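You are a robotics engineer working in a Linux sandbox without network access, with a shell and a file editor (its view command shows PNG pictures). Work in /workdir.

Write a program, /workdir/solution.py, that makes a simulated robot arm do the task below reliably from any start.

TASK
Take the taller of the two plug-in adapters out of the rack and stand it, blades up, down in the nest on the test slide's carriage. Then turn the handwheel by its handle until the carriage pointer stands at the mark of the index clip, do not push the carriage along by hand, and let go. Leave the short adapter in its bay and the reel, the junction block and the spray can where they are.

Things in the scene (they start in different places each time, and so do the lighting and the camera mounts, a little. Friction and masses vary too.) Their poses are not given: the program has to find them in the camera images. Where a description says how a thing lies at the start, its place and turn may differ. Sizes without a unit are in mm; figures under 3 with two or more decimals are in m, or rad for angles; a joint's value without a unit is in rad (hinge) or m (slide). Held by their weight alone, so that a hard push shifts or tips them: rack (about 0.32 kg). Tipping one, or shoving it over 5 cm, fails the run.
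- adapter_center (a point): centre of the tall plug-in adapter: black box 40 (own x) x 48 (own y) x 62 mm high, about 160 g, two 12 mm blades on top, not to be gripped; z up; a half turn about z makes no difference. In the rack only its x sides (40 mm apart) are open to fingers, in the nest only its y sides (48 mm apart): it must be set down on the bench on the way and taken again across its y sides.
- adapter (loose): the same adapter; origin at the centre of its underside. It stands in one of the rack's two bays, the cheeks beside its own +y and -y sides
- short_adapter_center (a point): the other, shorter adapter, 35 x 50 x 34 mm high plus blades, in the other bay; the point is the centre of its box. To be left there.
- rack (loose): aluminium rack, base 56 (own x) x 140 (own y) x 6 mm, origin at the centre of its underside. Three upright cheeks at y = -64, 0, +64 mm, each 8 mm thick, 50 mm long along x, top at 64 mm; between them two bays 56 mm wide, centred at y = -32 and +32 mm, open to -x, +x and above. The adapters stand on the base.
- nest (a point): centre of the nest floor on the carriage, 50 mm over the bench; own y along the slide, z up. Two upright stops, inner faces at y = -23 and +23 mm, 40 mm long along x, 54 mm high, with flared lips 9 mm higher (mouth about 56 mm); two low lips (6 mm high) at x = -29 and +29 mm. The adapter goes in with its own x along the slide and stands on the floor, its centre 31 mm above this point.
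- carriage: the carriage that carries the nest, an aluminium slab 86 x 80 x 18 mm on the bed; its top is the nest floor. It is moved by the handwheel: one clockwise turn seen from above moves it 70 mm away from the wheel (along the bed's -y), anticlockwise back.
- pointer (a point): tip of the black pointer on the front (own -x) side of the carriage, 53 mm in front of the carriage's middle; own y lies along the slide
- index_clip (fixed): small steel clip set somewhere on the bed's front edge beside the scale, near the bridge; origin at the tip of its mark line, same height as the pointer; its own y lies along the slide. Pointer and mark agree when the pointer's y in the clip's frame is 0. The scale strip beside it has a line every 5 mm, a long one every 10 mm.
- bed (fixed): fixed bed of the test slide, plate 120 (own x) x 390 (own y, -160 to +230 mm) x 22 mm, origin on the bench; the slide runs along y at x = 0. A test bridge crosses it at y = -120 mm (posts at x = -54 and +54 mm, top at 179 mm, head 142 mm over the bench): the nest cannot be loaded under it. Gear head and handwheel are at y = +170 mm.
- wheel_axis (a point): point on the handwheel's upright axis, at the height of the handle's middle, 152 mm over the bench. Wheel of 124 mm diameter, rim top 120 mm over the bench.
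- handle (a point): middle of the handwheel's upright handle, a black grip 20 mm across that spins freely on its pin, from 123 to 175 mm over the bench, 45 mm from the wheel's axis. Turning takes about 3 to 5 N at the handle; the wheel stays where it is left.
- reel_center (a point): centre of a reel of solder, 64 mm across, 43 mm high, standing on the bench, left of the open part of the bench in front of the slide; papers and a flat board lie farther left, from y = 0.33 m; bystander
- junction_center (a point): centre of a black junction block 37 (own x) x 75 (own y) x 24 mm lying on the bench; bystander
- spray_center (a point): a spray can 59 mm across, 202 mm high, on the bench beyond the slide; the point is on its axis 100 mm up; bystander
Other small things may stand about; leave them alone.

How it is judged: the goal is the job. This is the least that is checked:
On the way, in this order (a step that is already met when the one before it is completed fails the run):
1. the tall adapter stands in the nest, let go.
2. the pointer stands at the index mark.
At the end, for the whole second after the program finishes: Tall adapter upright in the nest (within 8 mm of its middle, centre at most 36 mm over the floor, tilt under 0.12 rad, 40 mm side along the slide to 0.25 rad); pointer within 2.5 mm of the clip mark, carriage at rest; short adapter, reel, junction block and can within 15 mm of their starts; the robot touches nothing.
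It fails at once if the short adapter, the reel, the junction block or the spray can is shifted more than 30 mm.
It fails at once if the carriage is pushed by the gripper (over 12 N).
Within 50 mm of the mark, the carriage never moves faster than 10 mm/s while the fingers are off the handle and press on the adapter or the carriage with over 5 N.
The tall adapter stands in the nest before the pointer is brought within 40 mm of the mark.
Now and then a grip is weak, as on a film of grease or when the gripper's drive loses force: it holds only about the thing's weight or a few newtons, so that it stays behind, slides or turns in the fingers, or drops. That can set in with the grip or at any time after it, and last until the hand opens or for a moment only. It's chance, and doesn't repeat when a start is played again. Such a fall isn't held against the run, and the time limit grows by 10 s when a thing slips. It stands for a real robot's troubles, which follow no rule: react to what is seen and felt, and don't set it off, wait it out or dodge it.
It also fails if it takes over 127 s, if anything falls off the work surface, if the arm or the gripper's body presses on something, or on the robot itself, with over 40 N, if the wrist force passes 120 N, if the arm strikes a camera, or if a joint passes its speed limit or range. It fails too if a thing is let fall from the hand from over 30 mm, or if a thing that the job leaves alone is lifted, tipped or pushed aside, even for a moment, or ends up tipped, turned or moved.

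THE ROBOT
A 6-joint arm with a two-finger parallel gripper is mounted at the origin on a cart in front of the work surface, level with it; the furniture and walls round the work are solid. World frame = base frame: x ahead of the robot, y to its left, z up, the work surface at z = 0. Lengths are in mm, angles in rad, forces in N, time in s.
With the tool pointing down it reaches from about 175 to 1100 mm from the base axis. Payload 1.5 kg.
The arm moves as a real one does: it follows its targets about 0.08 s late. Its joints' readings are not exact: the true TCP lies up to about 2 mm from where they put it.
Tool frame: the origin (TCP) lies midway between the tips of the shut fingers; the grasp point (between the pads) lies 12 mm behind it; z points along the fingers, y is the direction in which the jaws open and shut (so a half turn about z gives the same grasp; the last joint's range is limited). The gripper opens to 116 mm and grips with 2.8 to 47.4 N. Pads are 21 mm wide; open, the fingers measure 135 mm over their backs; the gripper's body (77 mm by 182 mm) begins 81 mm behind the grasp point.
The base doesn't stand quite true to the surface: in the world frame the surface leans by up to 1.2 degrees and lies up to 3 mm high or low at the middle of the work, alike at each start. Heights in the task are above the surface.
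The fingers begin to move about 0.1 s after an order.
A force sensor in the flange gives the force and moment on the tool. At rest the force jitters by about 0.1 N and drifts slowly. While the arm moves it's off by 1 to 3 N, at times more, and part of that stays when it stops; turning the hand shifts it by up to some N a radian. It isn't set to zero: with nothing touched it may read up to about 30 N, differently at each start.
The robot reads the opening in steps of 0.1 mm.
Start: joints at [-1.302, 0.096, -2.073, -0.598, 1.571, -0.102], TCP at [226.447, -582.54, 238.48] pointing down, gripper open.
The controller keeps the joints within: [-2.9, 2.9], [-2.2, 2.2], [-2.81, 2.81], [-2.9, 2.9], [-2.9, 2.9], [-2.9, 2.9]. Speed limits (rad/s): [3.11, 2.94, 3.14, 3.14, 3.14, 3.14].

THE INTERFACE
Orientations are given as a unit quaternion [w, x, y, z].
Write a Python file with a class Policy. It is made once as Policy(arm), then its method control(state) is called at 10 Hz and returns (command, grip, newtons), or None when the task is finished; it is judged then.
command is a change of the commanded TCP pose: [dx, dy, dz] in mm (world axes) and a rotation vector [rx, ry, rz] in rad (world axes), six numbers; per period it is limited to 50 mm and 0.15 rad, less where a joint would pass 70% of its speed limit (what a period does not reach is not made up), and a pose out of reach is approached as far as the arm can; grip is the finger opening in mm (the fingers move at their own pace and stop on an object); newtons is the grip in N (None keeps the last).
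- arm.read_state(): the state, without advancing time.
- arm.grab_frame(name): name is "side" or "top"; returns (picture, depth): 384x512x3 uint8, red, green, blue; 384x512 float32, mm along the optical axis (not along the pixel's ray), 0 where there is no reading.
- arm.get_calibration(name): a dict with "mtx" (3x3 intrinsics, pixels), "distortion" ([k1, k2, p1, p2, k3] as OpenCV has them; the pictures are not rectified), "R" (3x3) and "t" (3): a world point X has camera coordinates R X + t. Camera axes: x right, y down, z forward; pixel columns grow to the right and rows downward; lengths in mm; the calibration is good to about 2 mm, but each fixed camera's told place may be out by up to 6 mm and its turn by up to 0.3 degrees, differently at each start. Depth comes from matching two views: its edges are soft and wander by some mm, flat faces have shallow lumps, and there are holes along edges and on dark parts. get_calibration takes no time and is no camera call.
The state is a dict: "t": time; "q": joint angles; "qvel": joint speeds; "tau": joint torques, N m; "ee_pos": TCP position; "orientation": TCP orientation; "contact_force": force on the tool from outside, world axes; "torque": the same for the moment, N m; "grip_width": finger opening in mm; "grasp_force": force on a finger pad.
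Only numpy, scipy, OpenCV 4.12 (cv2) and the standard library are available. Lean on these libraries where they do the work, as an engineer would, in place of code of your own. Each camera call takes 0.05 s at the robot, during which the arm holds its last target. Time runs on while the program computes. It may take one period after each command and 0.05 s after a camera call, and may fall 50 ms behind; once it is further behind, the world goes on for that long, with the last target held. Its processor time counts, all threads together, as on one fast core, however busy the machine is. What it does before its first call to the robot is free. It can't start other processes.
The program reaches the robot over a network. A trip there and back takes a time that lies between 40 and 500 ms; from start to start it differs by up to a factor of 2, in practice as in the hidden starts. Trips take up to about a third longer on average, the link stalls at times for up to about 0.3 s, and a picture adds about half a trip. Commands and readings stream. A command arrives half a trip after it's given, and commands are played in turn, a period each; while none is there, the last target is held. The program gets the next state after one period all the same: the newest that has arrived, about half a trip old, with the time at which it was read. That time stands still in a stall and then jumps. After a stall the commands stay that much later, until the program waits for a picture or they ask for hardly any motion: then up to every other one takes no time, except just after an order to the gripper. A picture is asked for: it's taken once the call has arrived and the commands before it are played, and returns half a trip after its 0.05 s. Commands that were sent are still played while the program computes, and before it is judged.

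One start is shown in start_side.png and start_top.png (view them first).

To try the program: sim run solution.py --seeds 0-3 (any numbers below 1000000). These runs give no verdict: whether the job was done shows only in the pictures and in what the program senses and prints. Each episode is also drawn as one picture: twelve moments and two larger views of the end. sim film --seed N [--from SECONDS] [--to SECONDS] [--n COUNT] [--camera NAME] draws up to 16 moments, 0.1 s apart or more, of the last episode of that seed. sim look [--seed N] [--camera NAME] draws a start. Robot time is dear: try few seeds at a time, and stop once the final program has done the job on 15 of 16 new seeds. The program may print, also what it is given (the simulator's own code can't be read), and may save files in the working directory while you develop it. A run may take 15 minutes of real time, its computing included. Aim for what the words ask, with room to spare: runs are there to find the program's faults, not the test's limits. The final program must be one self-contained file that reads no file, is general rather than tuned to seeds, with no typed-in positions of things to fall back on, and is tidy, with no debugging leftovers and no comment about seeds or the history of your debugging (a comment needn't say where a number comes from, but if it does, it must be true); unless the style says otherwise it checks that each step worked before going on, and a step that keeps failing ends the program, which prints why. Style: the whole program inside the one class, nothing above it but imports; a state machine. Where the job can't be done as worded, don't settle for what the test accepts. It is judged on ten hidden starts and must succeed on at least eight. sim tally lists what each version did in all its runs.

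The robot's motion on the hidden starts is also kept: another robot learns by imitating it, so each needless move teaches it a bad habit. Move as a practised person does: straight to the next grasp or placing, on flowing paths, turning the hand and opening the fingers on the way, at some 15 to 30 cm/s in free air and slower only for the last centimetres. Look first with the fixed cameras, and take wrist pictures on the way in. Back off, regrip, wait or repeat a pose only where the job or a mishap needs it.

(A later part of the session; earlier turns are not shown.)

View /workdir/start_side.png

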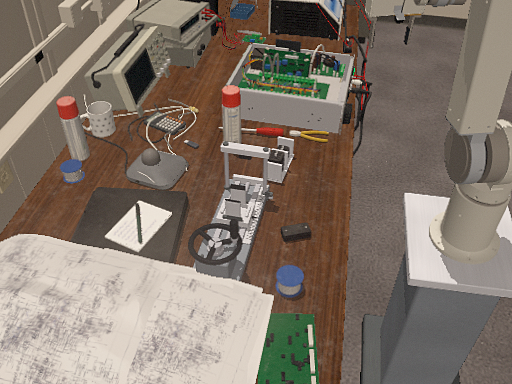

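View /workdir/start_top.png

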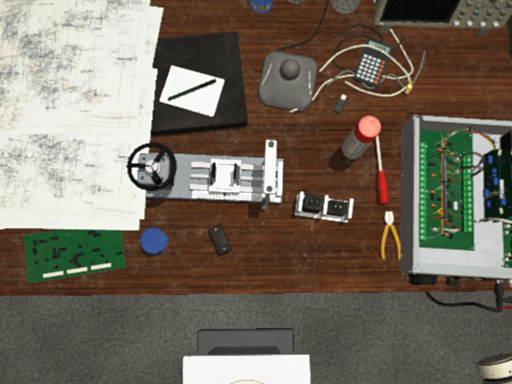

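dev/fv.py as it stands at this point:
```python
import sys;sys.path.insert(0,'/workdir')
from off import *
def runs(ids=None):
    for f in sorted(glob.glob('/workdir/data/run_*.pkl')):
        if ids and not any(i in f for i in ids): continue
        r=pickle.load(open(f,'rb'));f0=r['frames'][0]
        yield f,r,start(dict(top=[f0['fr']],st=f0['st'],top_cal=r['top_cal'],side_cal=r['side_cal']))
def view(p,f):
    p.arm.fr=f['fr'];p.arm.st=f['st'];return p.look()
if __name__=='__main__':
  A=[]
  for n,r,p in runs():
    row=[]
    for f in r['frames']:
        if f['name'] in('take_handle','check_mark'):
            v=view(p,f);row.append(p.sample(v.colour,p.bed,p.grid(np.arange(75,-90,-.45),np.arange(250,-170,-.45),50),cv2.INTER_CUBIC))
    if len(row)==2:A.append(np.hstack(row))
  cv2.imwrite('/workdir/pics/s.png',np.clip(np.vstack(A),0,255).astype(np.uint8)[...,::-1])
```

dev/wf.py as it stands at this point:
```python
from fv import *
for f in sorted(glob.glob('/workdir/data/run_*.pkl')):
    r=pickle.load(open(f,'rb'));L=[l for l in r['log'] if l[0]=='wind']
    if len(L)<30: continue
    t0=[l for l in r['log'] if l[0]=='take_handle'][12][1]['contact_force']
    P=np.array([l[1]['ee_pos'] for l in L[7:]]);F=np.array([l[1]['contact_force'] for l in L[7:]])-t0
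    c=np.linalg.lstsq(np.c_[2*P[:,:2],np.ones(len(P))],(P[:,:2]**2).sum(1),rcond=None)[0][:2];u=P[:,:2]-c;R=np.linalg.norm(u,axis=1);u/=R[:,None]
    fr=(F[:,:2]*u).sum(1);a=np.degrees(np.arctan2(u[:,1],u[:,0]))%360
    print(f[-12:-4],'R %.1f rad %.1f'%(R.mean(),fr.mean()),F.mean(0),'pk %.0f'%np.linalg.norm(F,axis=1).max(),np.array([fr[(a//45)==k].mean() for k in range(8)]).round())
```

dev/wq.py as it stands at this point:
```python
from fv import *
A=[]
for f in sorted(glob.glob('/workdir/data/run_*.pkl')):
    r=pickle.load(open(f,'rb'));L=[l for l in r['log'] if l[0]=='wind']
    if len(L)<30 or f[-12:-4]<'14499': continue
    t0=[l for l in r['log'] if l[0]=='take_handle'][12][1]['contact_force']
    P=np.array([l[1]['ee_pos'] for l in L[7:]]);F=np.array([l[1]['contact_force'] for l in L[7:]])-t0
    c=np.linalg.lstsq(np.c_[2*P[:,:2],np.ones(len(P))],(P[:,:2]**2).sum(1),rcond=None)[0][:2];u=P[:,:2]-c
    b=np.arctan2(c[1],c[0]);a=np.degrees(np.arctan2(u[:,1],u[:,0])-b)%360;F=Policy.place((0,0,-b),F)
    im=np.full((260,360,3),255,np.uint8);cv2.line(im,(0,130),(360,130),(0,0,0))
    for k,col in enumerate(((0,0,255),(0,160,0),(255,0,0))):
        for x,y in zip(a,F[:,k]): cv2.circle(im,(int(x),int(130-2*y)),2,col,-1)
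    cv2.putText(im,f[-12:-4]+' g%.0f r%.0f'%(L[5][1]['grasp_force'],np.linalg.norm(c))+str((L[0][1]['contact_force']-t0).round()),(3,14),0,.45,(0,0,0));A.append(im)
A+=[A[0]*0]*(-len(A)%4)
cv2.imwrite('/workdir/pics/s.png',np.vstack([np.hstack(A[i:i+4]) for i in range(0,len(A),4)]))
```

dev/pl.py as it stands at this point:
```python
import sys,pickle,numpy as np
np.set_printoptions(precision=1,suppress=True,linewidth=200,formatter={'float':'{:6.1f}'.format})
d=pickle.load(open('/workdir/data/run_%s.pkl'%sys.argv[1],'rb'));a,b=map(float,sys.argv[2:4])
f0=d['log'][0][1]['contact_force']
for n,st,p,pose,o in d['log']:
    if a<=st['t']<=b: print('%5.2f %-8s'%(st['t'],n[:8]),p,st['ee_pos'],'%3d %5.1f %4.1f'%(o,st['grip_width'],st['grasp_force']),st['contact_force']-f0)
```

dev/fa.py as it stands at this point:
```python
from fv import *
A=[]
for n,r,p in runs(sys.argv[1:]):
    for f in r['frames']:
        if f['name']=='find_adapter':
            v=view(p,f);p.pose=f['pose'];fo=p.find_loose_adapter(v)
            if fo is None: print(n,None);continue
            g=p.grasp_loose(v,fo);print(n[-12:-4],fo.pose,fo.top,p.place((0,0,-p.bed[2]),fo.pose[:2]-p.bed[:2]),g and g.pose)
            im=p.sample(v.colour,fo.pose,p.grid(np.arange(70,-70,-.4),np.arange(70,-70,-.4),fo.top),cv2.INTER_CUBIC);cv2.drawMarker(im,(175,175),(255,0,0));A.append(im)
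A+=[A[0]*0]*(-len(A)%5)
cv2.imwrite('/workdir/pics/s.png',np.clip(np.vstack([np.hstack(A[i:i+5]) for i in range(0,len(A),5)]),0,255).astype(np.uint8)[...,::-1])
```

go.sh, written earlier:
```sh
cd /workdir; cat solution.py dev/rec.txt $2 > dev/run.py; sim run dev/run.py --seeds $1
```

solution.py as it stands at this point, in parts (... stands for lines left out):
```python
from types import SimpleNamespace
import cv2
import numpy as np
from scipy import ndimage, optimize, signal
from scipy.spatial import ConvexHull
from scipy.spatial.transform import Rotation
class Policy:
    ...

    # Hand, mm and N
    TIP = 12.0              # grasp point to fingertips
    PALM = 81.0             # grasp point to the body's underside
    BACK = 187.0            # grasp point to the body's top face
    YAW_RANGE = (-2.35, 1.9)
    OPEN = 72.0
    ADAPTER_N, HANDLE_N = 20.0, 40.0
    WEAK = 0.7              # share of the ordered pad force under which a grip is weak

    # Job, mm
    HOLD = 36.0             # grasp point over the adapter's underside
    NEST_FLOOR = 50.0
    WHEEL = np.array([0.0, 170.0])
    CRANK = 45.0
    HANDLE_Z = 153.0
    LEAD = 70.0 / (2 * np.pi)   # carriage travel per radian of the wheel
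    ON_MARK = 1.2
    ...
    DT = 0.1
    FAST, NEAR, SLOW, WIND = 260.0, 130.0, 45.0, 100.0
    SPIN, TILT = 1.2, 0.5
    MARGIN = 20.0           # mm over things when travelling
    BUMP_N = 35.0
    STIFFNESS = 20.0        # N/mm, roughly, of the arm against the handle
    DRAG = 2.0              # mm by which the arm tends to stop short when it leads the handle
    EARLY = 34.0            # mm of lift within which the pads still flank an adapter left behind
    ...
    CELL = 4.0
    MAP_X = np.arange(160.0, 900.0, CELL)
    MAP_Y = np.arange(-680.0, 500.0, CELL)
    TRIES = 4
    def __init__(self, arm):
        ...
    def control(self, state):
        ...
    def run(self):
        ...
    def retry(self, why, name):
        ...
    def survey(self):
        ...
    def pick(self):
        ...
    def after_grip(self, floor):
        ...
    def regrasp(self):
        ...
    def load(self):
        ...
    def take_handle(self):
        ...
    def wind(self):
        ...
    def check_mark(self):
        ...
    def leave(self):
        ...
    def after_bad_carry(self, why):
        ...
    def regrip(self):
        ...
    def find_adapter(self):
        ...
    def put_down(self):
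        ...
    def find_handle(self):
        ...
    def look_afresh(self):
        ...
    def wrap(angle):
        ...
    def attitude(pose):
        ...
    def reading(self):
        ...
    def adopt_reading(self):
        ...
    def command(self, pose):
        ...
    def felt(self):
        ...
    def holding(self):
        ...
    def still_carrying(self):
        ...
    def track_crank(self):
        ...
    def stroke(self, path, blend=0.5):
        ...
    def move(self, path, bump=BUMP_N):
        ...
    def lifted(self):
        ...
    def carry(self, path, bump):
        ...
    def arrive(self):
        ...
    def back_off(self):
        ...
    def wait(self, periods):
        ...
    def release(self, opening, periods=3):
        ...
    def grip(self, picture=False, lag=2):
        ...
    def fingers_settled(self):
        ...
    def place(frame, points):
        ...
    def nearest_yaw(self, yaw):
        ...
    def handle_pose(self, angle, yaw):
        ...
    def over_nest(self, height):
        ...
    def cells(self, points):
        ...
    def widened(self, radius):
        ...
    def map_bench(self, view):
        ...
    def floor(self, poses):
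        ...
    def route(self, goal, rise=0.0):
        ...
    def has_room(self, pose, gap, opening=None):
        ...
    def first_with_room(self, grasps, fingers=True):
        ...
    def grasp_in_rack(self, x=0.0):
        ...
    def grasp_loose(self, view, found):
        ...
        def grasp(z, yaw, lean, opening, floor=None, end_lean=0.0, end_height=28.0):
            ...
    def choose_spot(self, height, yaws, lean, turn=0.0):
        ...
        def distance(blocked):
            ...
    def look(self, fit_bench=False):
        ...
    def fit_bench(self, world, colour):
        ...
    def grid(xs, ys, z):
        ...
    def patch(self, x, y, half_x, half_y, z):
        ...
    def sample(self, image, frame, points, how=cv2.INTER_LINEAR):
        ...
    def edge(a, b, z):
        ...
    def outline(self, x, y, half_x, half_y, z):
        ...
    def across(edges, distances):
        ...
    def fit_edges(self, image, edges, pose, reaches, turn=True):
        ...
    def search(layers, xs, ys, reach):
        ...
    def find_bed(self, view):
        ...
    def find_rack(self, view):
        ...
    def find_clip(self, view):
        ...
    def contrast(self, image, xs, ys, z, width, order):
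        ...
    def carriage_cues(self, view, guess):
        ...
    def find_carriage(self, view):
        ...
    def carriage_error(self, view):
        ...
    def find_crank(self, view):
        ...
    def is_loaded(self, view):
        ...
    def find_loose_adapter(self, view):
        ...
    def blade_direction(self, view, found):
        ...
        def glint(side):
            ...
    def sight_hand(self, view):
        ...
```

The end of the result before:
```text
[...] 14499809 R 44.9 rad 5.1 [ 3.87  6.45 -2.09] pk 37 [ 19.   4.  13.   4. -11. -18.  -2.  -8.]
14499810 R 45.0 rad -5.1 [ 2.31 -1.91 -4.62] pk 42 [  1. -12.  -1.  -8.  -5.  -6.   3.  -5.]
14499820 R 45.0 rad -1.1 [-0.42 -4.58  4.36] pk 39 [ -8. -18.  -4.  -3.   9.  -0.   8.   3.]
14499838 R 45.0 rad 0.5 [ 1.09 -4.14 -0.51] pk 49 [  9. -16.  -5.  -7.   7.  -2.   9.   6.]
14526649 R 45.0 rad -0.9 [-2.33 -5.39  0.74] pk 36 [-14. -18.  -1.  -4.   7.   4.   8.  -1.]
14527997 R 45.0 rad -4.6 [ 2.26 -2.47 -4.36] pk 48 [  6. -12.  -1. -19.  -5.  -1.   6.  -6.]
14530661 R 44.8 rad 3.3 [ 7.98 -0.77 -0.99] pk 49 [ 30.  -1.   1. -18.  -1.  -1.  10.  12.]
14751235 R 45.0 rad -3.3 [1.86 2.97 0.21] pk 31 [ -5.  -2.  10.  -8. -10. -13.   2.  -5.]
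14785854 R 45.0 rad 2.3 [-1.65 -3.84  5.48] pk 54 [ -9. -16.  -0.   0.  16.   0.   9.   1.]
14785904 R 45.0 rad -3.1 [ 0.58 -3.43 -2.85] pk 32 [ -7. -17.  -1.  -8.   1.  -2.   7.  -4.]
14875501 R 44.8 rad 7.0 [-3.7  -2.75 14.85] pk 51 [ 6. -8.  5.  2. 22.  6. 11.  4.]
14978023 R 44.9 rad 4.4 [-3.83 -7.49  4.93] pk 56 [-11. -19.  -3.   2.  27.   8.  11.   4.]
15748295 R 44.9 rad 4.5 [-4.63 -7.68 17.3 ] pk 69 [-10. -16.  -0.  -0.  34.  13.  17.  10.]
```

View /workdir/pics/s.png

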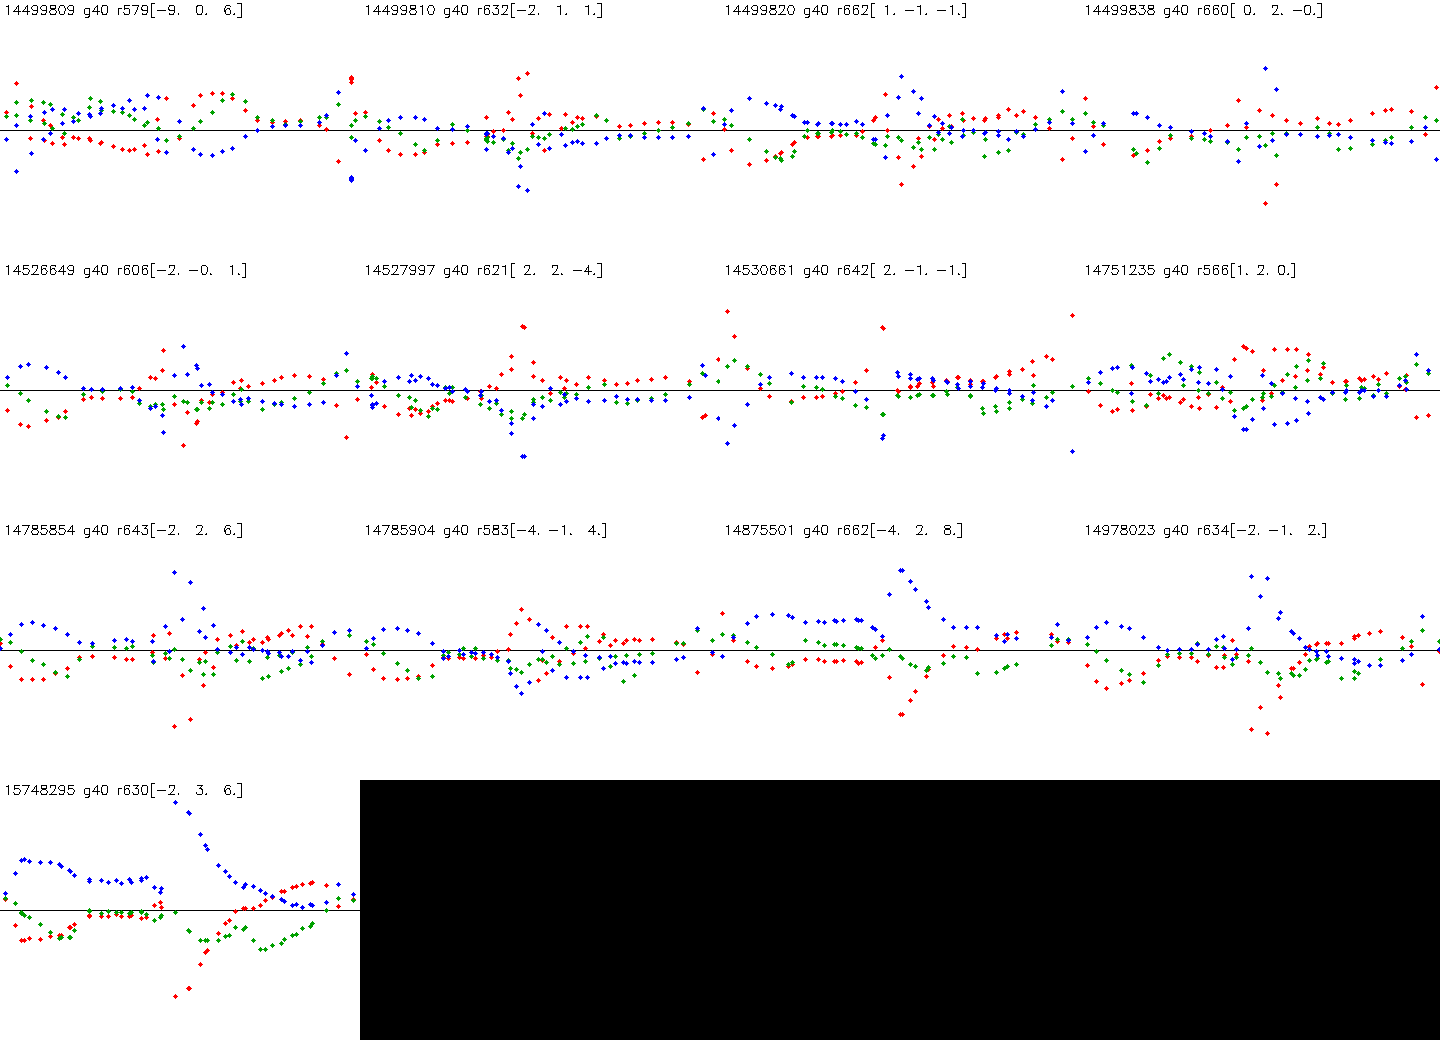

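```bash
cd /workdir/dev; python3 - <<'E'
from fv import *
for f in sorted(glob.glob('/workdir/data/run_*.pkl'))[:12]:
    r=pickle.load(open(f,'rb'));L=[l for l in r['log'] if l[0]=='wind']
    if len(L)<30: continue
    t0=[l for l in r['log'] if l[0]=='take_handle'][12][1]['contact_force']
    F=np.array([l[1]['contact_force'] for l in L[7:]])-t0;W=np.array([[l[1]['grip_width'],l[1]['grasp_force']] for l in L])
    print(f[-12:-4],W.min(0),W.max(0),abs(F).max(0),len(L))
E
cd ..; sim tally | head -16
```

```text
13712046 [19.52 20.  ] [19.52 20.1 ] [22.07 23.8  29.77] 35
13825916 [19.28 40.  ] [19.28 40.15] [30.56 19.21 32.73] 49
13825933 [19.28 40.  ] [19.4  40.17] [37.49 19.17 32.08] 45
13825936 [19.28 39.99] [19.28 40.08] [19.7  14.38 23.38] 42
14181144 [19.28 39.97] [19.4  40.06] [21.47 17.19 22.82] 49
14181160 [19.28 39.98] [19.4  40.13] [19.02 21.06 26.07] 37
14227475 [19.28 39.99] [19.4  40.21] [34.58 22.94 36.93] 56
14499809 [19.28 39.97] [19.4  40.13] [26.39 20.4  25.5 ] 56
14499810 [19.28 40.  ] [19.28 40.1 ] [29.86 12.59 30.02] 51
versions 1-8: 30 runs
version 9, dev/run.py: 1 runs, on seeds 25; peak wrist force 45 N, highest fall 2 mm, largest shift of a thing to be left alone 0 mm
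version 10, dev/run.py: 8 runs, on seeds 30-37; peak wrist force 58 N, highest fall 0 mm, largest shift of a thing to be left alone 0 mm
version 11, dev/run.py: 3 runs, on seeds 25,36-37; peak wrist force 58 N, highest fall 0 mm, largest shift of a thing to be left alone 0 mm
version 12, dev/run.py: 1 runs, on seeds 24; peak wrist force 50 N, highest fall 8 mm, largest shift of a thing to be left alone 0 mm
version 13, dev/run.py: 1 runs, on seeds 0; peak wrist force 122 N, highest fall 0 mm, largest shift of a thing to be left alone 0 mm
version 14, dev/run.py: 1 runs, on seeds 2; peak wrist force 40 N, highest fall 0 mm, largest shift of a thing to be left alone 0 mm
version 15, dev/run.py: 1 runs, on seeds 2; peak wrist force 63 N, highest fall 0 mm, largest shift of a thing to be left alone 10 mm
version 16, dev/run.py: 1 runs, on seeds 2; peak wrist force 3 N, highest fall 1 mm, largest shift of a thing to be left alone 0 mm
version 17, solution.py: 16 runs, on seeds 100-115; peak wrist force 94 N, highest fall 0 mm, largest shift of a thing to be left alone 24 mm
version 18, dev/run.py: 1 runs, on seeds 111; peak wrist force 54 N, highest fall 0 mm, largest shift of a thing to be left alone 0 mm
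version 19, dev/cap1.py: 1 runs, on seeds 115; peak wrist force 0 N, highest fall 0 mm, largest shift of a thing to be left alone 0 mm
version 20, dev/run.py: 2 runs, on seeds 111,115; peak wrist force 84 N, highest fall 0 mm, largest shift of a thing to be left alone 0 mm
The program as it stands hasn't run.
```

```bash
cd /workdir && sed -i 's/ADAPTER_N, HANDLE_N = 20.0, 40.0/ADAPTER_N, HANDLE_N = 20.0, 26.0/' solution.py && sed -i "s/s.id='%d'%(time.time()\*1000%1e8+os.getpid())/s.id='%d'%(time.time()*1000%1e8+os.urandom(1)[0])/" dev/rec.txt && bash dev/go.sh 111,115 2>&1 | tail -14; cd dev; python3 wf.py | tail -3; python3 wq.py
```

View /workdir/pics/s.png

```text
seed 111: ran (30.05 s, 0.23 s of it while the program computed)
  peaks (forces smoothed over 0.04 s; joint_speed as a share of its limit): {'wrist_N': 65.43, 'joint_speed': 0.38}
  printed:
    0.0>survey 0.6>pick id 15847625 [off True [-0.  -5.6  1.6] ] 5.3>regrasp [off True [ 0.5 -6.  -0.5] ] 12.5>load 16.1>take_handle 18.9>wind 24.6>check_mark 25.6 s: the pointer is off the mark
    25.6>wind 26.2>check_mark 27.1>leave 28.2 s: done, pointer +0.8 mm from the mark
seed 115: ran (35.67 s, 0.24 s of it while the program computed)
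  peaks (forces smoothed over 0.04 s; joint_speed as a share of its limit): {'wrist_N': 50.78, 'joint_speed': 0.38}
  printed:
    0.0>survey 0.5>pick id 15847803 [off True [-2.4 -1.4  0.6] ] 5.4>regrasp [off True [-2.  -2.5 -1.8] ] 12.0>load 16.2>take_handle 18.9>wind 20.9 s: the handle was not held
    20.9>find_handle [off True [-1.9 -0.3  0.2] ] 23.6>take_handle 25.9>wind 30.6>check_mark 31.4 s: the pointer is off the mark
    31.4>wind 31.9>check_mark 32.8>leave 34.0 s: done, pointer -0.8 mm from the mark
seed 111 drawn, picture: /workdir/pics/film_69_111.png
seed 115 drawn, picture: /workdir/pics/film_69_115.png
2 run
15748295 R 44.9 rad 4.5 [-4.63 -7.68 17.3 ] pk 69 [-10. -16.  -0.  -0.  34.  13.  17.  10.]
15847625 R 44.9 rad 4.7 [-4.42 -7.58 16.97] pk 64 [ -9. -16.   0.  -0.  33.  13.  17.  10.]
15847803 R 45.3 rad 13.4 [-9.78  0.18  2.59] pk 50 [  3.  11.  19.  26.  29.   5.   7. -17.]
```

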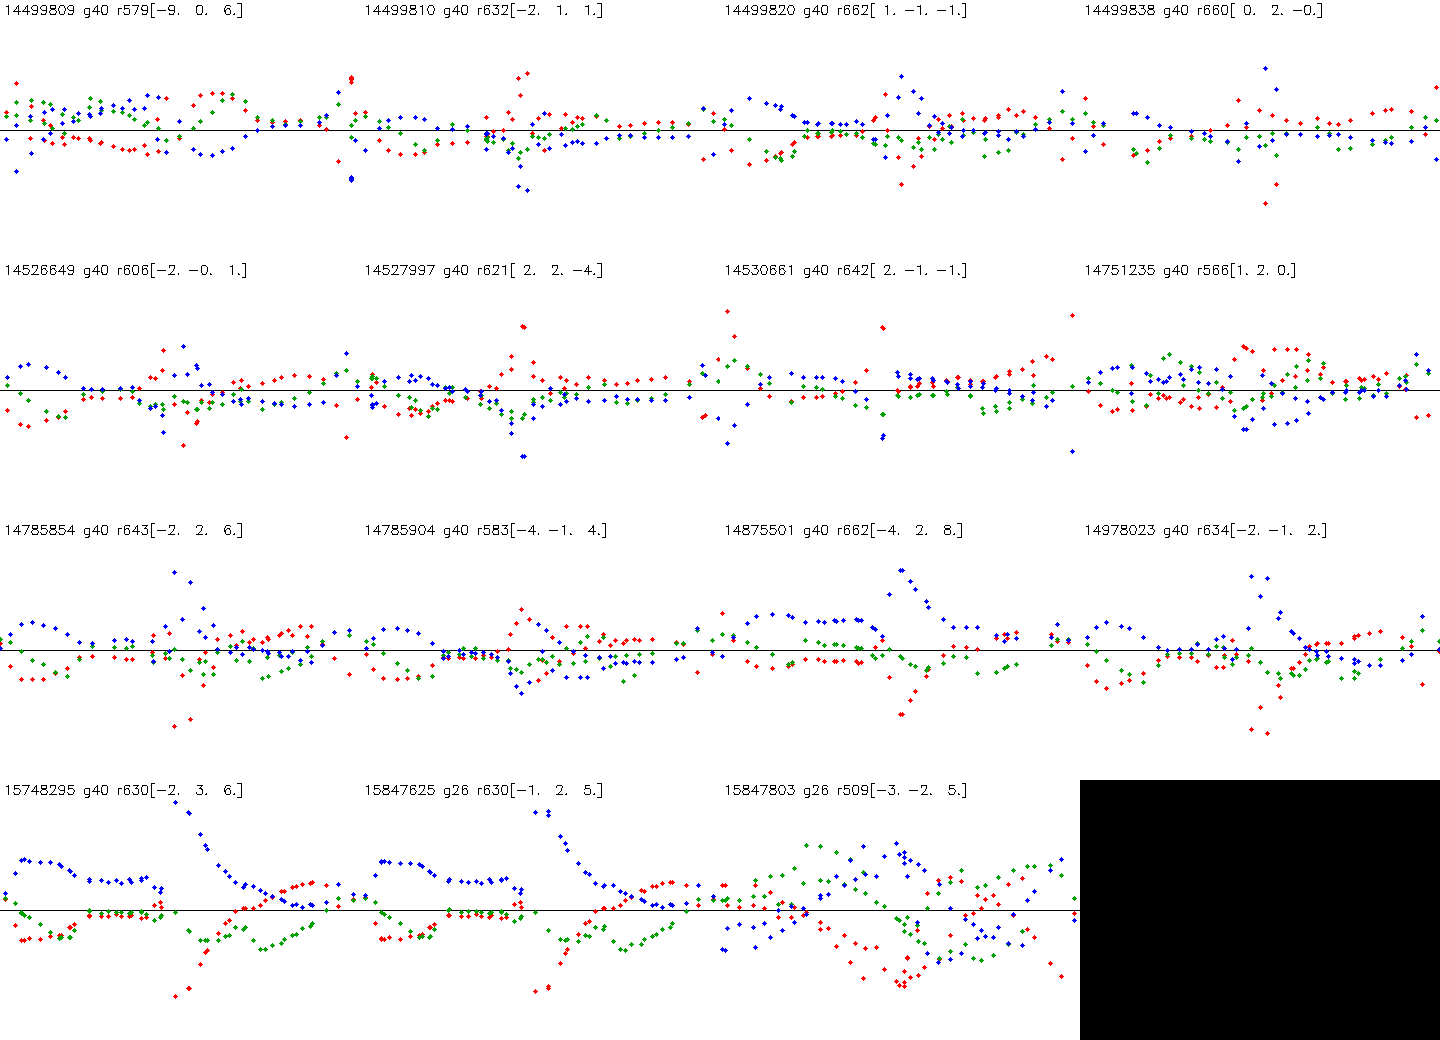

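```bash
cd /workdir; python3 dev/pl.py 15847803 18 32.9 | awk 'NR<32 || NR>62'
```

```text
18.01 take_han [ 511.8  181.7  138.7] [ 513.8  169.0  140.5]   0  72.0  0.0 [   0.1    0.6    0.4]
18.11 take_han [ 511.8  181.7  138.7] [ 512.4  177.0  140.3]   0  72.0  0.0 [   0.2    0.1    0.4]
18.72 take_han [ 511.8  181.7  138.7] [ 512.0  180.9  139.5]   0  34.0  0.0 [   0.2    0.2   -0.0]
18.85 take_han [ 511.8  181.7  138.7] [ 511.5  181.1  139.3]   0  19.4 26.0 [  -3.6   -0.2    5.3]
18.95 wind     [ 511.1  180.6  138.8] [ 511.5  181.2  139.3]  17  19.4 26.0 [  -3.4   -1.9    4.8]
19.07 wind     [ 507.6  175.0  139.0] [ 511.5  181.2  139.3]  17  19.4 26.0 [  -3.2   -1.9    5.0]
19.16 wind     [ 501.2  167.5  139.2] [ 511.5  181.2  139.3]  17  19.4 26.0 [  -3.2   -2.0    5.1]
19.26 wind     [ 493.3  161.6  139.4] [ 511.5  181.2  139.3]  17  19.4 26.0 [  -3.2   -1.9    5.0]
19.37 wind     [ 484.3  157.5  139.6] [ 511.5  181.2  139.3]  17  19.4 26.0 [  -3.2   -2.2    5.0]
19.48 wind     [ 474.6  155.5  139.8] [ 511.5  181.2  139.3]  17  19.4 26.0 [  -3.2   -2.0    5.0]
19.55 wind     [ 464.7  155.7  139.9] [ 511.0  180.3  139.5]  17  19.4 26.0 [   7.5    2.7   -9.7]
19.65 wind     [ 455.1  158.1  140.1] [ 507.1  172.8  139.7]  17  19.4 26.0 [  18.4   -4.1  -17.7]
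19.75 wind     [ 446.2  162.5  140.2] [ 500.0  163.9  139.9]  17  19.4 26.0 [  18.5  -11.4  -16.8]
19.87 wind     [ 438.5  168.8  140.3] [ 489.7  156.5  140.0]  17  19.4 26.0 [  15.5  -18.4  -13.3]
19.96 wind     [ 432.4  176.6  140.4] [ 480.8  152.9  140.1]  17  19.4 26.0 [  10.7  -23.0   -9.8]
20.02 wind     [ 428.2  185.6  140.4] [ 474.2  151.6  140.2]  17  19.4 26.0 [   7.8  -23.2   -7.2]
20.09 wind     [ 426.1  195.2  140.3] [ 467.7  151.0  140.3]  17  19.4 26.0 [   4.0  -17.3   -4.7]
20.25 wind     [ 426.1  205.1  140.3] [ 455.2  153.3  140.4]  17  19.5 26.0 [  -3.4  -24.4    0.7]
20.36 wind     [ 428.4  214.8  140.2] [ 446.9  157.2  140.4]  17  19.5 26.1 [ -13.0  -32.4   12.9]
20.48 wind     [ 432.7  223.7  140.0] [ 438.0  165.3  140.5]  17  19.5 26.1 [ -20.0  -27.2   19.9]
20.52 wind     [ 438.8  231.5  139.9] [ 435.2  169.1  140.5]  17  19.5 26.1 [ -23.7  -27.7   22.8]
20.57 wind     [ 446.5  237.7  139.7] [ 432.0  174.9  140.4]  17  19.5 26.1 [ -26.4  -24.6   24.8]
20.62 wind     [ 455.4  242.0  139.5] [ 430.1  179.1  140.3]  17  19.5 26.1 [ -29.1  -24.4   28.8]
20.86 find_han [ 455.4  242.0  139.5] [ 424.9  206.4  140.3]  72  17.4  0.0 [   0.5    1.0    0.5]
20.97 find_han [ 455.4  242.0  139.5] [ 429.5  217.6  140.7]  72  17.4  0.0 [   0.1    0.3    0.2]
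21.07 find_han [ 455.4  242.0  139.5] [ 435.9  227.3  140.6]  72  17.4  0.0 [  -0.0    0.4    0.7]
21.17 find_han [ 455.4  242.0  140.3] [ 442.5  234.0  140.4]  72  17.4  0.0 [  -0.2    0.9    0.1]
21.26 find_han [ 455.5  242.1  144.3] [ 450.2  239.1  140.2]  72  17.4  0.0 [  -0.2    1.0   -0.1]
21.36 find_han [ 455.7  242.1  153.3] [ 456.9  242.1  140.3]  72  17.9  0.0 [   0.8    0.5    0.0]
21.43 find_han [ 455.9  242.2  165.5] [ 457.3  242.2  140.3]  72  23.5  0.0 [  -0.2    0.4    0.1]
21.53 find_han [ 456.4  241.2  178.0] [ 457.3  242.2  140.3]  72  37.0  0.0 [  -0.1    0.5    0.2]
25.85 wind     [ 429.7  178.1  138.5] [ 430.1  176.1  138.6]  17  19.4 26.1 [ -20.5  -13.3   17.0]
25.95 wind     [ 427.2  183.3  139.0] [ 430.1  176.1  138.6]  17  19.4 26.1 [ -20.6  -12.9   16.9]
26.07 wind     [ 425.1  192.6  139.1] [ 430.1  176.1  138.6]  17  19.4 26.1 [ -20.5  -13.1   16.9]
26.18 wind     [ 425.2  202.5  139.0] [ 430.1  176.1  138.6]  17  19.4 26.1 [ -20.7  -13.1   16.9]
26.21 wind     [ 427.4  212.2  138.9] [ 430.1  176.1  138.6]  17  19.4 26.1 [ -20.5  -13.3   16.9]
26.28 wind     [ 431.7  221.1  138.8] [ 430.2  176.1  138.6]  17  19.4 26.1 [ -20.6  -13.2   16.8]
26.45 wind     [ 437.9  228.8  138.6] [ 429.2  178.0  138.5]  17  19.4 26.1 [ -25.3  -19.1   23.4]
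26.53 wind     [ 445.6  235.0  138.4] [ 426.5  183.7  138.4]  17  19.5 26.1 [ -31.5  -18.1   33.3]
26.68 wind     [ 454.5  239.4  138.3] [ 423.3  199.2  138.7]  17  19.4 26.0 [ -18.8   -4.2   17.0]
26.75 wind     [ 464.2  241.6  138.1] [ 424.1  207.8  138.7]  17  19.4 26.0 [ -21.1   -0.3   17.8]
26.82 wind     [ 474.1  241.7  137.9] [ 426.3  215.7  138.7]  17  19.4 26.0 [ -19.5    2.8   15.6]
26.93 wind     [ 483.8  239.6  137.8] [ 430.0  223.1  138.7]  17  19.4 26.0 [ -16.7    6.5   12.3]
27.07 wind     [ 492.7  235.4  137.6] [ 438.5  233.1  138.6]  17  19.4 26.0 [ -14.0    9.4    8.0]
27.13 wind     [ 500.6  229.3  137.5] [ 443.3  236.8  138.5]  17  19.4 26.0 [ -11.7   11.0    6.1]
27.27 wind     [ 506.9  221.7  137.5] [ 455.8  242.6  138.4]  17  19.4 26.0 [  -7.6   10.8    1.2]
27.36 wind     [ 511.3  212.9  137.4] [ 464.7  244.5  138.2]  17  19.4 26.0 [  -4.4    0.9    1.9]
27.47 wind     [ 513.8  203.3  137.5] [ 475.5  244.0  138.0]  17  19.4 26.0 [  -4.3    0.7    0.0]
27.57 wind     [ 514.0  193.4  137.5] [ 485.7  240.8  137.9]  17  19.4 26.0 [  -2.0    6.2   -6.6]
27.65 wind     [ 512.0  183.6  137.6] [ 493.5  236.5  137.8]  17  19.4 26.0 [  -0.6    7.0   -8.7]
27.76 wind     [ 508.0  174.6  137.8] [ 501.8  229.2  137.6]  17  19.4 26.0 [  -1.0    4.7   -7.2]
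27.85 wind     [ 502.0  166.7  137.9] [ 507.3  221.4  137.6]  17  19.4 26.0 [  -0.3    5.7   -8.9]
27.94 wind     [ 494.5  160.3  138.1] [ 511.2  212.3  137.4]  17  19.4 26.0 [  -3.9    4.3   -5.3]
28.04 wind     [ 485.7  155.7  138.3] [ 513.6  202.7  136.9]  17  19.5 26.1 [ -37.4    2.4   25.6]
28.15 wind     [ 476.2  153.1  138.4] [ 513.3  193.8  137.0]  17  19.4 26.1 [ -33.3    9.9   19.8]
28.28 wind     [ 466.3  152.7  138.6] [ 509.9  181.9  137.2]  17  19.4 26.0 [ -21.3   14.1    9.5]
28.34 wind     [ 456.5  154.5  138.8] [ 507.4  176.9  137.3]  17  19.4 26.0 [ -17.6   15.7    5.0]
28.46 wind     [ 447.4  158.4  138.9] [ 500.6  168.1  137.5]  17  19.4 26.0 [ -10.4   16.8   -2.2]
28.57 wind     [ 439.4  164.3  139.0] [ 491.7  161.1  137.8]  17  19.4 26.0 [  -4.1   15.7   -8.5]
28.68 wind     [ 432.9  171.7  139.1] [ 482.9  156.9  138.0]  17  19.4 26.0 [   0.1   13.1  -12.9]
28.74 wind     [ 428.1  180.4  139.1] [ 476.6  155.2  138.1]  17  19.4 26.0 [   2.5   12.8  -14.0]
28.88 wind     [ 425.5  189.9  139.1] [ 464.1  154.2  138.4]  17  19.4 26.0 [   5.2   23.4  -21.7]
28.97 wind     [ 424.9  199.8  139.0] [ 455.9  155.8  138.6]  17  19.4 26.0 [   9.7   18.7  -24.5]
29.07 wind     [ 426.6  209.6  138.9] [ 447.0  159.3  138.8]  17  19.4 26.0 [  10.2   13.2  -26.0]
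29.18 wind     [ 430.3  218.8  138.8] [ 440.0  164.0  138.9]  17  19.4 26.0 [   7.5    3.6  -21.4]
29.27 wind     [ 436.0  226.9  138.7] [ 434.4  169.9  138.8]  17  19.4 26.0 [  -6.2  -11.4   -6.2]
29.38 wind     [ 443.4  233.5  138.5] [ 429.1  178.3  138.5]  17  19.5 26.1 [ -32.4  -21.7   26.4]
29.43 wind     [ 452.0  238.4  138.3] [ 427.4  182.2  138.5]  17  19.5 26.1 [ -32.6  -20.1   28.0]
29.52 wind     [ 461.5  241.2  138.1] [ 423.8  193.0  138.5]  17  19.5 26.0 [ -28.1  -10.6   27.0]
29.66 wind     [ 471.4  241.9  138.0] [ 424.1  209.2  138.5]  17  19.5 26.1 [ -38.8    3.4   32.1]
29.75 wind     [ 481.2  240.4  137.8] [ 427.5  219.3  138.6]  17  19.5 26.0 [ -34.0   12.8   25.0]
29.85 wind     [ 490.4  236.7  137.7] [ 433.4  228.7  138.6]  17  19.4 26.0 [ -28.0   18.9   16.7]
29.98 wind     [ 498.0  231.8  137.6] [ 443.3  237.5  138.5]  17  19.4 26.0 [ -21.6   25.0    7.3]
30.08 wind     [ 502.6  227.6  137.5] [ 453.5  242.5  138.5]  17  19.4 26.0 [ -13.7   28.9   -1.9]
30.18 wind     [ 505.5  224.1  137.5] [ 462.5  244.8  138.3]  17  19.4 26.0 [  -7.2   19.2   -5.8]
30.27 wind     [ 508.0  220.5  137.5] [ 472.6  244.9  138.2]  17  19.4 26.0 [  -3.6   17.2  -10.2]
30.37 wind     [ 509.3  218.2  137.4] [ 481.7  242.9  138.1]  17  19.4 26.0 [   1.3   18.6  -13.6]
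30.48 wind     [ 509.5  217.8  137.4] [ 492.4  237.7  138.0]  17  19.4 26.0 [   5.7   18.0  -18.8]
30.57 check_ma [ 509.5  217.8  137.4] [ 498.3  233.1  137.9]  17  19.4 26.0 [   8.3   14.5  -19.8]
30.68 check_ma [ 509.5  217.8  137.4] [ 503.0  227.9  137.8]  17  19.4 26.0 [   9.8   13.0  -20.8]
30.77 check_ma [ 509.5  217.8  137.4] [ 505.7  223.9  137.8]  17  19.4 26.0 [  11.5   12.2  -22.3]
30.88 wind     [ 509.2  218.4  137.4] [ 507.9  220.1  137.7]  17  19.4 26.0 [   9.5    9.1  -20.0]
31.53 wind     [ 507.7  221.0  137.5] [ 508.8  218.2  137.6]  17  19.4 26.0 [   9.4    8.9  -19.7]
31.63 wind     [ 505.9  223.7  137.5] [ 508.8  218.2  137.6]  17  19.4 26.0 [   9.6    8.7  -19.5]
31.75 wind     [ 505.5  224.3  137.5] [ 508.8  218.2  137.7]  17  19.4 26.0 [   9.4    8.9  -19.5]
31.82 wind     [ 505.4  224.3  137.5] [ 508.8  218.2  137.7]  17  19.4 26.0 [   9.4    8.8  -19.7]
31.93 check_ma [ 505.4  224.3  137.5] [ 508.8  218.2  137.7]  17  19.4 26.0 [   9.3    9.0  -19.7]
32.05 check_ma [ 505.4  224.3  137.5] [ 508.8  218.2  137.7]  17  19.4 26.0 [  11.6    6.9  -20.5]
32.14 check_ma [ 505.4  224.3  137.5] [ 508.5  218.8  137.7]  17  19.4 26.0 [  15.2    4.0  -22.3]
32.20 leave    [ 505.4  224.3  137.5] [ 508.2  219.4  137.7]  60  19.4 26.0 [  14.7    4.1  -22.5]
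32.84 leave    [ 505.4  224.3  137.5] [ 508.1  219.7  137.7]  60  19.4 26.0 [  14.9    3.8  -22.3]
```

```bash
cd /workdir; sed -i 's/ADAPTER_N, HANDLE_N = 20.0, 26.0/ADAPTER_N, HANDLE_N = 20.0, 38.0/' solution.py; cd dev; cat > wc.py <<'E'
from fv import *
def circ(P):
    c=np.linalg.lstsq(np.c_[2*P[:,:2],np.ones(len(P))],(P[:,:2]**2).sum(1),rcond=None)[0][:2];return c
A=[]
for f,r,p in runs():
    L=[]
    for l in r['log']:
        if l[0]=='wind': L.append(l)
        elif L: break
    if len(L)<17: continue
    C=np.array([l[2] for l in L[3:]]);P=np.array([l[1]['ee_pos'] for l in L[8:]])
    c=circ(C);Rr=np.linalg.norm(C[:,:2]-c,axis=1).mean()
    e=opt.least_squares(lambda e:np.linalg.norm(P[:,:2]-c-e,axis=1)-45,[0,0.]).x
    u=L[0][2][:2]-c;u/=np.linalg.norm(u);t=np.array([-u[1],u[0]])
    ph=(p.carriage-p.crank_angle*p.LEAD+35)%70-35-19.85
    print(f[-12:-4],'ang %4.0f'%np.degrees(np.arctan2(u[1],u[0])),'e',e,'rad %.1f tan %.1f'%(e@u,e@t),'phase(mm at handle) %.1f'%(ph/p.LEAD*45),len(L))
    im=p.sample(p.first_view.colour,(*p.place(p.bed,p.WHEEL),p.bed[2]+p.crank_angle),p.grid(np.arange(75,-75,-.5),np.arange(75,-75,-.5),114),cv2.INTER_CUBIC).clip(0,255).astype(np.uint8)[...,::-1].copy()
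    for k in range(3): cv2.line(im,(150,150),(int(150-130*np.sin(k*2.0944)),int(150-130*np.cos(k*2.0944))),(0,0,255))
    cv2.putText(im,f[-12:-4]+' %.1f'%(e@t),(3,14),0,.5,(0,255,0));A.append(im)
A+=[A[0]*0]*(-len(A)%6)
cv2.imwrite('/workdir/pics/s.png',np.vstack([np.hstack(A[i:i+6]) for i in range(0,len(A),6)]))
E
python3 wc.py
```

View /workdir/pics/s.png

```text
13712046 ang -101 e [0.71 5.19] rad -5.2 tan -0.3 phase(mm at handle) -1.4 35
13825916 ang  -55 e [-0.2  -0.79] rad 0.5 tan -0.6 phase(mm at handle) -0.1 49
13825933 ang -157 e [-1.11  1.93] rad 0.3 tan -2.2 phase(mm at handle) 0.5 45
13825936 ang -148 e [-0.81 -0.01] rad 0.7 tan -0.4 phase(mm at handle) 2.8 42
14181144 ang   -1 e [-0.25 -0.25] rad -0.3 tan -0.3 phase(mm at handle) -1.8 49
14181160 ang -170 e [0.2  0.38] rad -0.3 tan -0.3 phase(mm at handle) 2.6 37
14499809 ang -166 e [-0.42  0.75] rad 0.2 tan -0.8 phase(mm at handle) 5.2 48
14499810 ang -102 e [ 0.53 -0.34] rad 0.2 tan 0.6 phase(mm at handle) 4.3 43
14499820 ang  -37 e [-0.03 -0.66] rad 0.4 tan -0.6 phase(mm at handle) 6.6 55
14499838 ang -144 e [ 1.7 -1.8] rad -0.3 tan 2.5 phase(mm at handle) -0.4 38
14526649 ang  -81 e [-0.15 -0.38] rad 0.3 tan -0.2 phase(mm at handle) 0.8 45
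14527997 ang -125 e [ 0.78 -0.56] rad 0.0 tan 1.0 phase(mm at handle) -5.0 50
14530661 ang  -35 e [ 0.54 -0.09] rad 0.5 tan 0.2 phase(mm at handle) 0.4 48
14751235 ang  -19 e [ 0.48 -0.  ] rad 0.5 tan 0.2 phase(mm at handle) -2.5 58
14785854 ang  -35 e [-0.01 -0.89] rad 0.5 tan -0.7 phase(mm at handle) 0.4 49
14785904 ang  -40 e [-0.   -0.65] rad 0.4 tan -0.5 phase(mm at handle) -2.8 52
14875501 ang -123 e [ 0.95 -0.34] rad -0.2 tan 1.0 phase(mm at handle) -0.5 45
14978023 ang  -53 e [-0.36 -0.65] rad 0.3 tan -0.7 phase(mm at handle) -0.1 49
15748295 ang  -35 e [-0.69 -1.37] rad 0.2 tan -1.5 phase(mm at handle) -2.4 57
15847625 ang  -35 e [-0.87 -1.42] rad 0.1 tan -1.7 phase(mm at handle) -2.4 57
15847803 ang  -26 e [ 0.   -3.43] rad 1.5 tan -3.1 phase(mm at handle) -1.0 19
```

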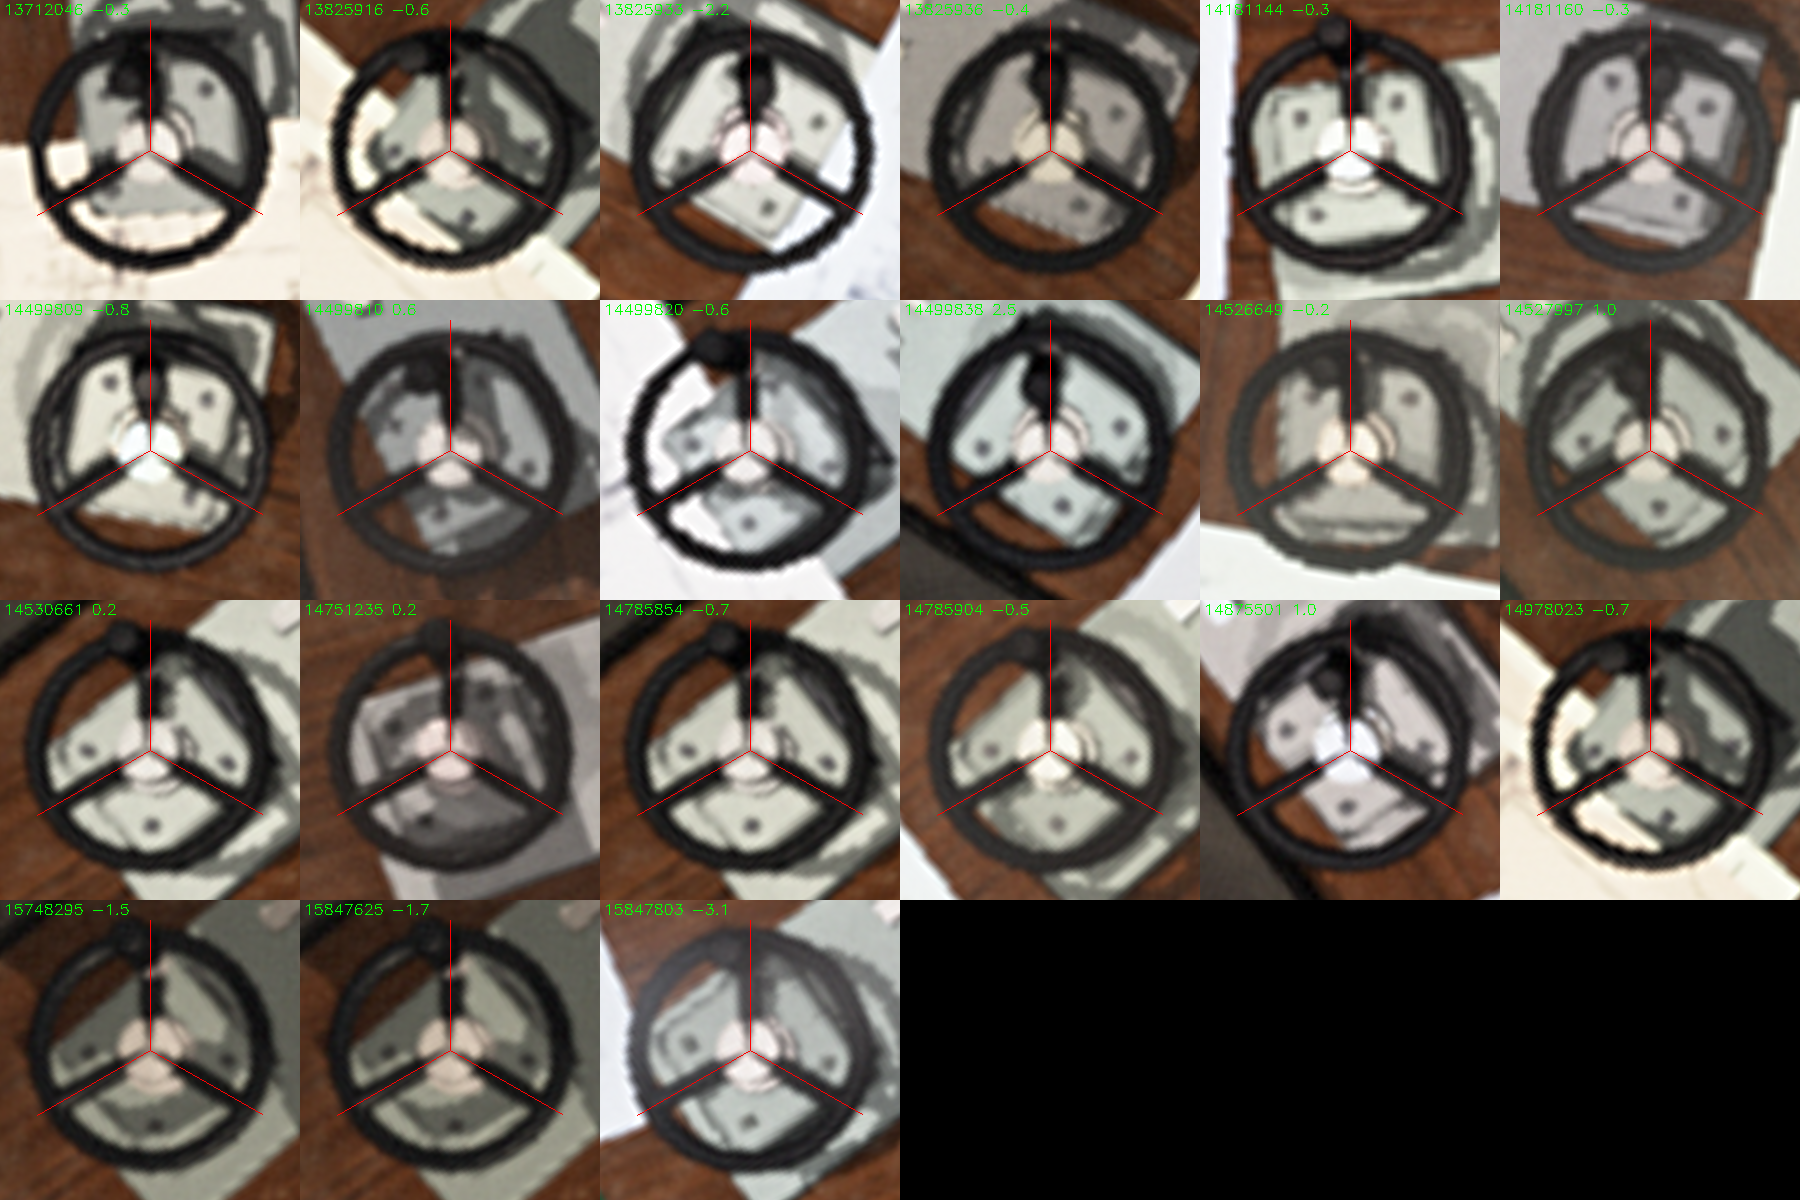

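```bash
cd /workdir; sed -i 's/ADAPTER_N, HANDLE_N = 20.0, 38.0/ADAPTER_N, HANDLE_N = 20.0, 40.0/' solution.py; diff dev/v17.py solution.py; awk 'length>120' solution.py; python3 -m pyflakes solution.py 2>&1 | head -3; cd dev; python3 fa.py 14267714 14875501 2>&1 | tail -12; cd ..; md5sum solution.py; sim run solution.py --seeds 200-207
```

```text
299,300c299,301
<         seen = self.find_crank((yield from self.look_afresh()))
<         self.crank_angle += self.wrap(seen - self.crank_angle)
---
>         view = yield from self.look_afresh()
>         self.sight_hand(view)
>         self.crank_angle += self.wrap(self.find_crank(view) - self.crank_angle)
515a517,521
>         # Depth rounds off the corners of low things; their colour restores them.
>         nearby, tint = self.widened(12), self.sample(view.tint, (0, 0, 0), grid + [0, 0, 15])
>         corners = (nearby > 14) & (nearby < 35) & (tint > 0.5 * np.median(tint[self.bare]))
>         self.relief[corners] = nearby[corners]
>         self.bare &= ~corners
604c610
<         room = np.minimum.reduce([distance(things) - 52, distance(self.relief > 100) - 96, brink - 45])
---
>         room = np.minimum.reduce([distance(things) - 59, distance(self.relief > 100) - 96, brink - 45])
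606c612
<         ample = 12 if turn else 25
---
>         ample = 9 if turn else 20
632a639
>                                tint=np.log((colour[..., 2] + 5) / (colour[..., 0] + 5)),
760,761c767
<         tint = np.log((view.colour[..., 2] + 5) / (view.colour[..., 0] + 5))
<         level = self.contrast(tint, xs, ys, 21, 3, 0)
---
>         level = self.contrast(view.tint, xs, ys, 21, 3, 0)
764c770
<         slope = self.contrast(tint, xs, ys, 21, 1.25, 1)
---
>         slope = self.contrast(view.tint, xs, ys, 21, 1.25, 1)
825,826c831
<         tint = np.log((view.colour[..., 0] + 5) / (view.colour[..., 2] + 5))
<         wood = np.median(self.sample(tint, (0, 0, 0), grid)[self.bare])
---
>         wood = np.median(self.sample(view.tint, (0, 0, 0), grid)[self.bare])
828c833
<         black = ndimage.binary_fill_holes((view.grey < 90) & (tint < 0.6 * wood)) & ~arm
---
>         black = ndimage.binary_fill_holes((view.grey < 90) & (view.tint > 0.6 * wood)) & ~arm
868c873
<         for reaches in ((14, 6), (4, 3)):
---
>         for reaches, grey_share in (((14, 6), 0), ((4, 3), 1)):
871,872c876,877
<             rise = rise[abs(rise) < 22]
<             if rise.size < 30:
---
>             on_face = abs(rise) < 22
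>             if on_face.sum() < 30:
874c879
<             offset[2] += np.median(rise)
---
>             offset[2] += np.median(rise[on_face])
885,890c890,902
<             found, fits = self.fit_edges(view.grey, edges, frame, reaches, turn=False)
<             offset[:2] += found[:2] - centre[:2]
<         on_sides, on_ends = abs(edges[fits, 3:]).sum(0)
<         if on_sides >= 25 and on_ends >= 9:
<             self.pose[:3] += offset - self.offset
<             self.offset, self.sighted = offset, True
---
>             # The hand's long sides may be lit as brightly as its top, but they are never as blue.
>             tint = view.tint - np.median(self.sample(view.tint, (0, 0, 0), points)[on_face])
>             image = 300 * np.clip(tint, -0.15, 0) + grey_share * view.grey
>             ends = abs(edges[:, 4]) > 0.5
>             frame, on_sides = self.fit_edges(image, edges[~ends], frame, reaches, turn=False)
>             frame, on_ends = self.fit_edges(view.grey, edges[ends], frame, reaches, turn=False)
>             offset[:2] += frame[:2] - centre[:2]
>         if on_sides.sum() >= 25 and on_ends.sum() >= 9:
>             change = offset - self.offset
>             if self.sighted:   # one sighting does not overrule the others
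>                 change = np.clip(change, -4, 4)
>             self.pose[:3] += change
>             self.offset, self.sighted = self.offset + change, True
14267714 [ 395.08 -113.81    2.32] 46.912533 [-270.96  -65.38] [ 395.08 -113.81   24.91   -0.82    0.  ]
14267714 [ 399.45 -117.25    2.36] 60.044006 [-266.98  -69.26] [ 399.45 -117.25   36.      0.79    0.  ]
14875501 [ 392.2  -112.32    2.27] 37.892365 [-273.66  -63.59] [ 392.2  -112.32   22.95   -0.87    0.64]
14875501 [385.71 -98.44   2.23] 40.349144 [-278.64  -49.11] [385.71 -98.44  24.17  -0.91   0.65]
14875501 [396.31 -89.96   1.14] 62.350643 [-267.2   -41.79] [396.31 -89.96  36.    -0.43   0.  ]
dea573c8174fddba21a78395cd26b89e  solution.py
seed 200: ran (27.11 s, 0.28 s of it while the program computed)
  peaks (forces smoothed over 0.04 s; joint_speed as a share of its limit): {'wrist_N': 42.09, 'joint_speed': 0.38}
  printed:
    25.4 s: done, pointer +0.2 mm from the mark
seed 201: ran (25.23 s, 0.3 s of it while the program computed)
  peaks (forces smoothed over 0.04 s; joint_speed as a share of its limit): {'wrist_N': 29.69, 'joint_speed': 0.38}
  printed:
    23.7 s: done, pointer -0.5 mm from the mark
seed 202: ran (28.55 s, 0.29 s of it while the program computed)
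  peaks (forces smoothed over 0.04 s; joint_speed as a share of its limit): {'wrist_N': 64.04, 'joint_speed': 0.38}
  printed:
    5.8 s: the grip weakened at the lift
    27.0 s: done, pointer +0.0 mm from the mark
seed 203: ran (25.77 s, 0.28 s of it while the program computed)
  peaks (forces smoothed over 0.04 s; joint_speed as a share of its limit): {'wrist_N': 40.38, 'joint_speed': 0.38}
  printed:
    24.1 s: done, pointer +0.0 mm from the mark
seed 204: ran (25.92 s, 0.23 s of it while the program computed)
  peaks (forces smoothed over 0.04 s; joint_speed as a share of its limit): {'wrist_N': 35.52, 'joint_speed': 0.38}
  printed:
    24.4 s: done, pointer -0.5 mm from the mark
seed 205: ran (29.02 s, 0.28 s of it while the program computed)
  peaks (forces smoothed over 0.04 s; joint_speed as a share of its limit): {'wrist_N': 37.18, 'joint_speed': 0.38}
  printed:
    27.3 s: done, pointer +0.8 mm from the mark
seed 206: ran (27.88 s, 0.29 s of it while the program computed)
  peaks (forces smoothed over 0.04 s; joint_speed as a share of its limit): {'wrist_N': 36.09, 'joint_speed': 0.38}
  printed:
    26.1 s: done, pointer +1.0 mm from the mark
seed 207: ran (28.64 s, 0.28 s of it while the program computed)
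  peaks (forces smoothed over 0.04 s; joint_speed as a share of its limit): {'wrist_N': 85.32, 'joint_speed': 0.35}
  printed:
    12.7 s: the grip weakened at the lift
    27.0 s: done, pointer +0.0 mm from the mark
seed 200 drawn, picture: /workdir/pics/film_77_200.png
seed 201 drawn, picture: /workdir/pics/film_77_201.png
seed 202 drawn, picture: /workdir/pics/film_77_202.png
seed 203 drawn, picture: /workdir/pics/film_77_203.png
seed 204 drawn, picture: /workdir/pics/film_77_204.png
seed 205 drawn, picture: /workdir/pics/film_77_205.png
seed 206 drawn, picture: /workdir/pics/film_77_206.png
seed 207 drawn, picture: /workdir/pics/film_77_207.png
8 run
```

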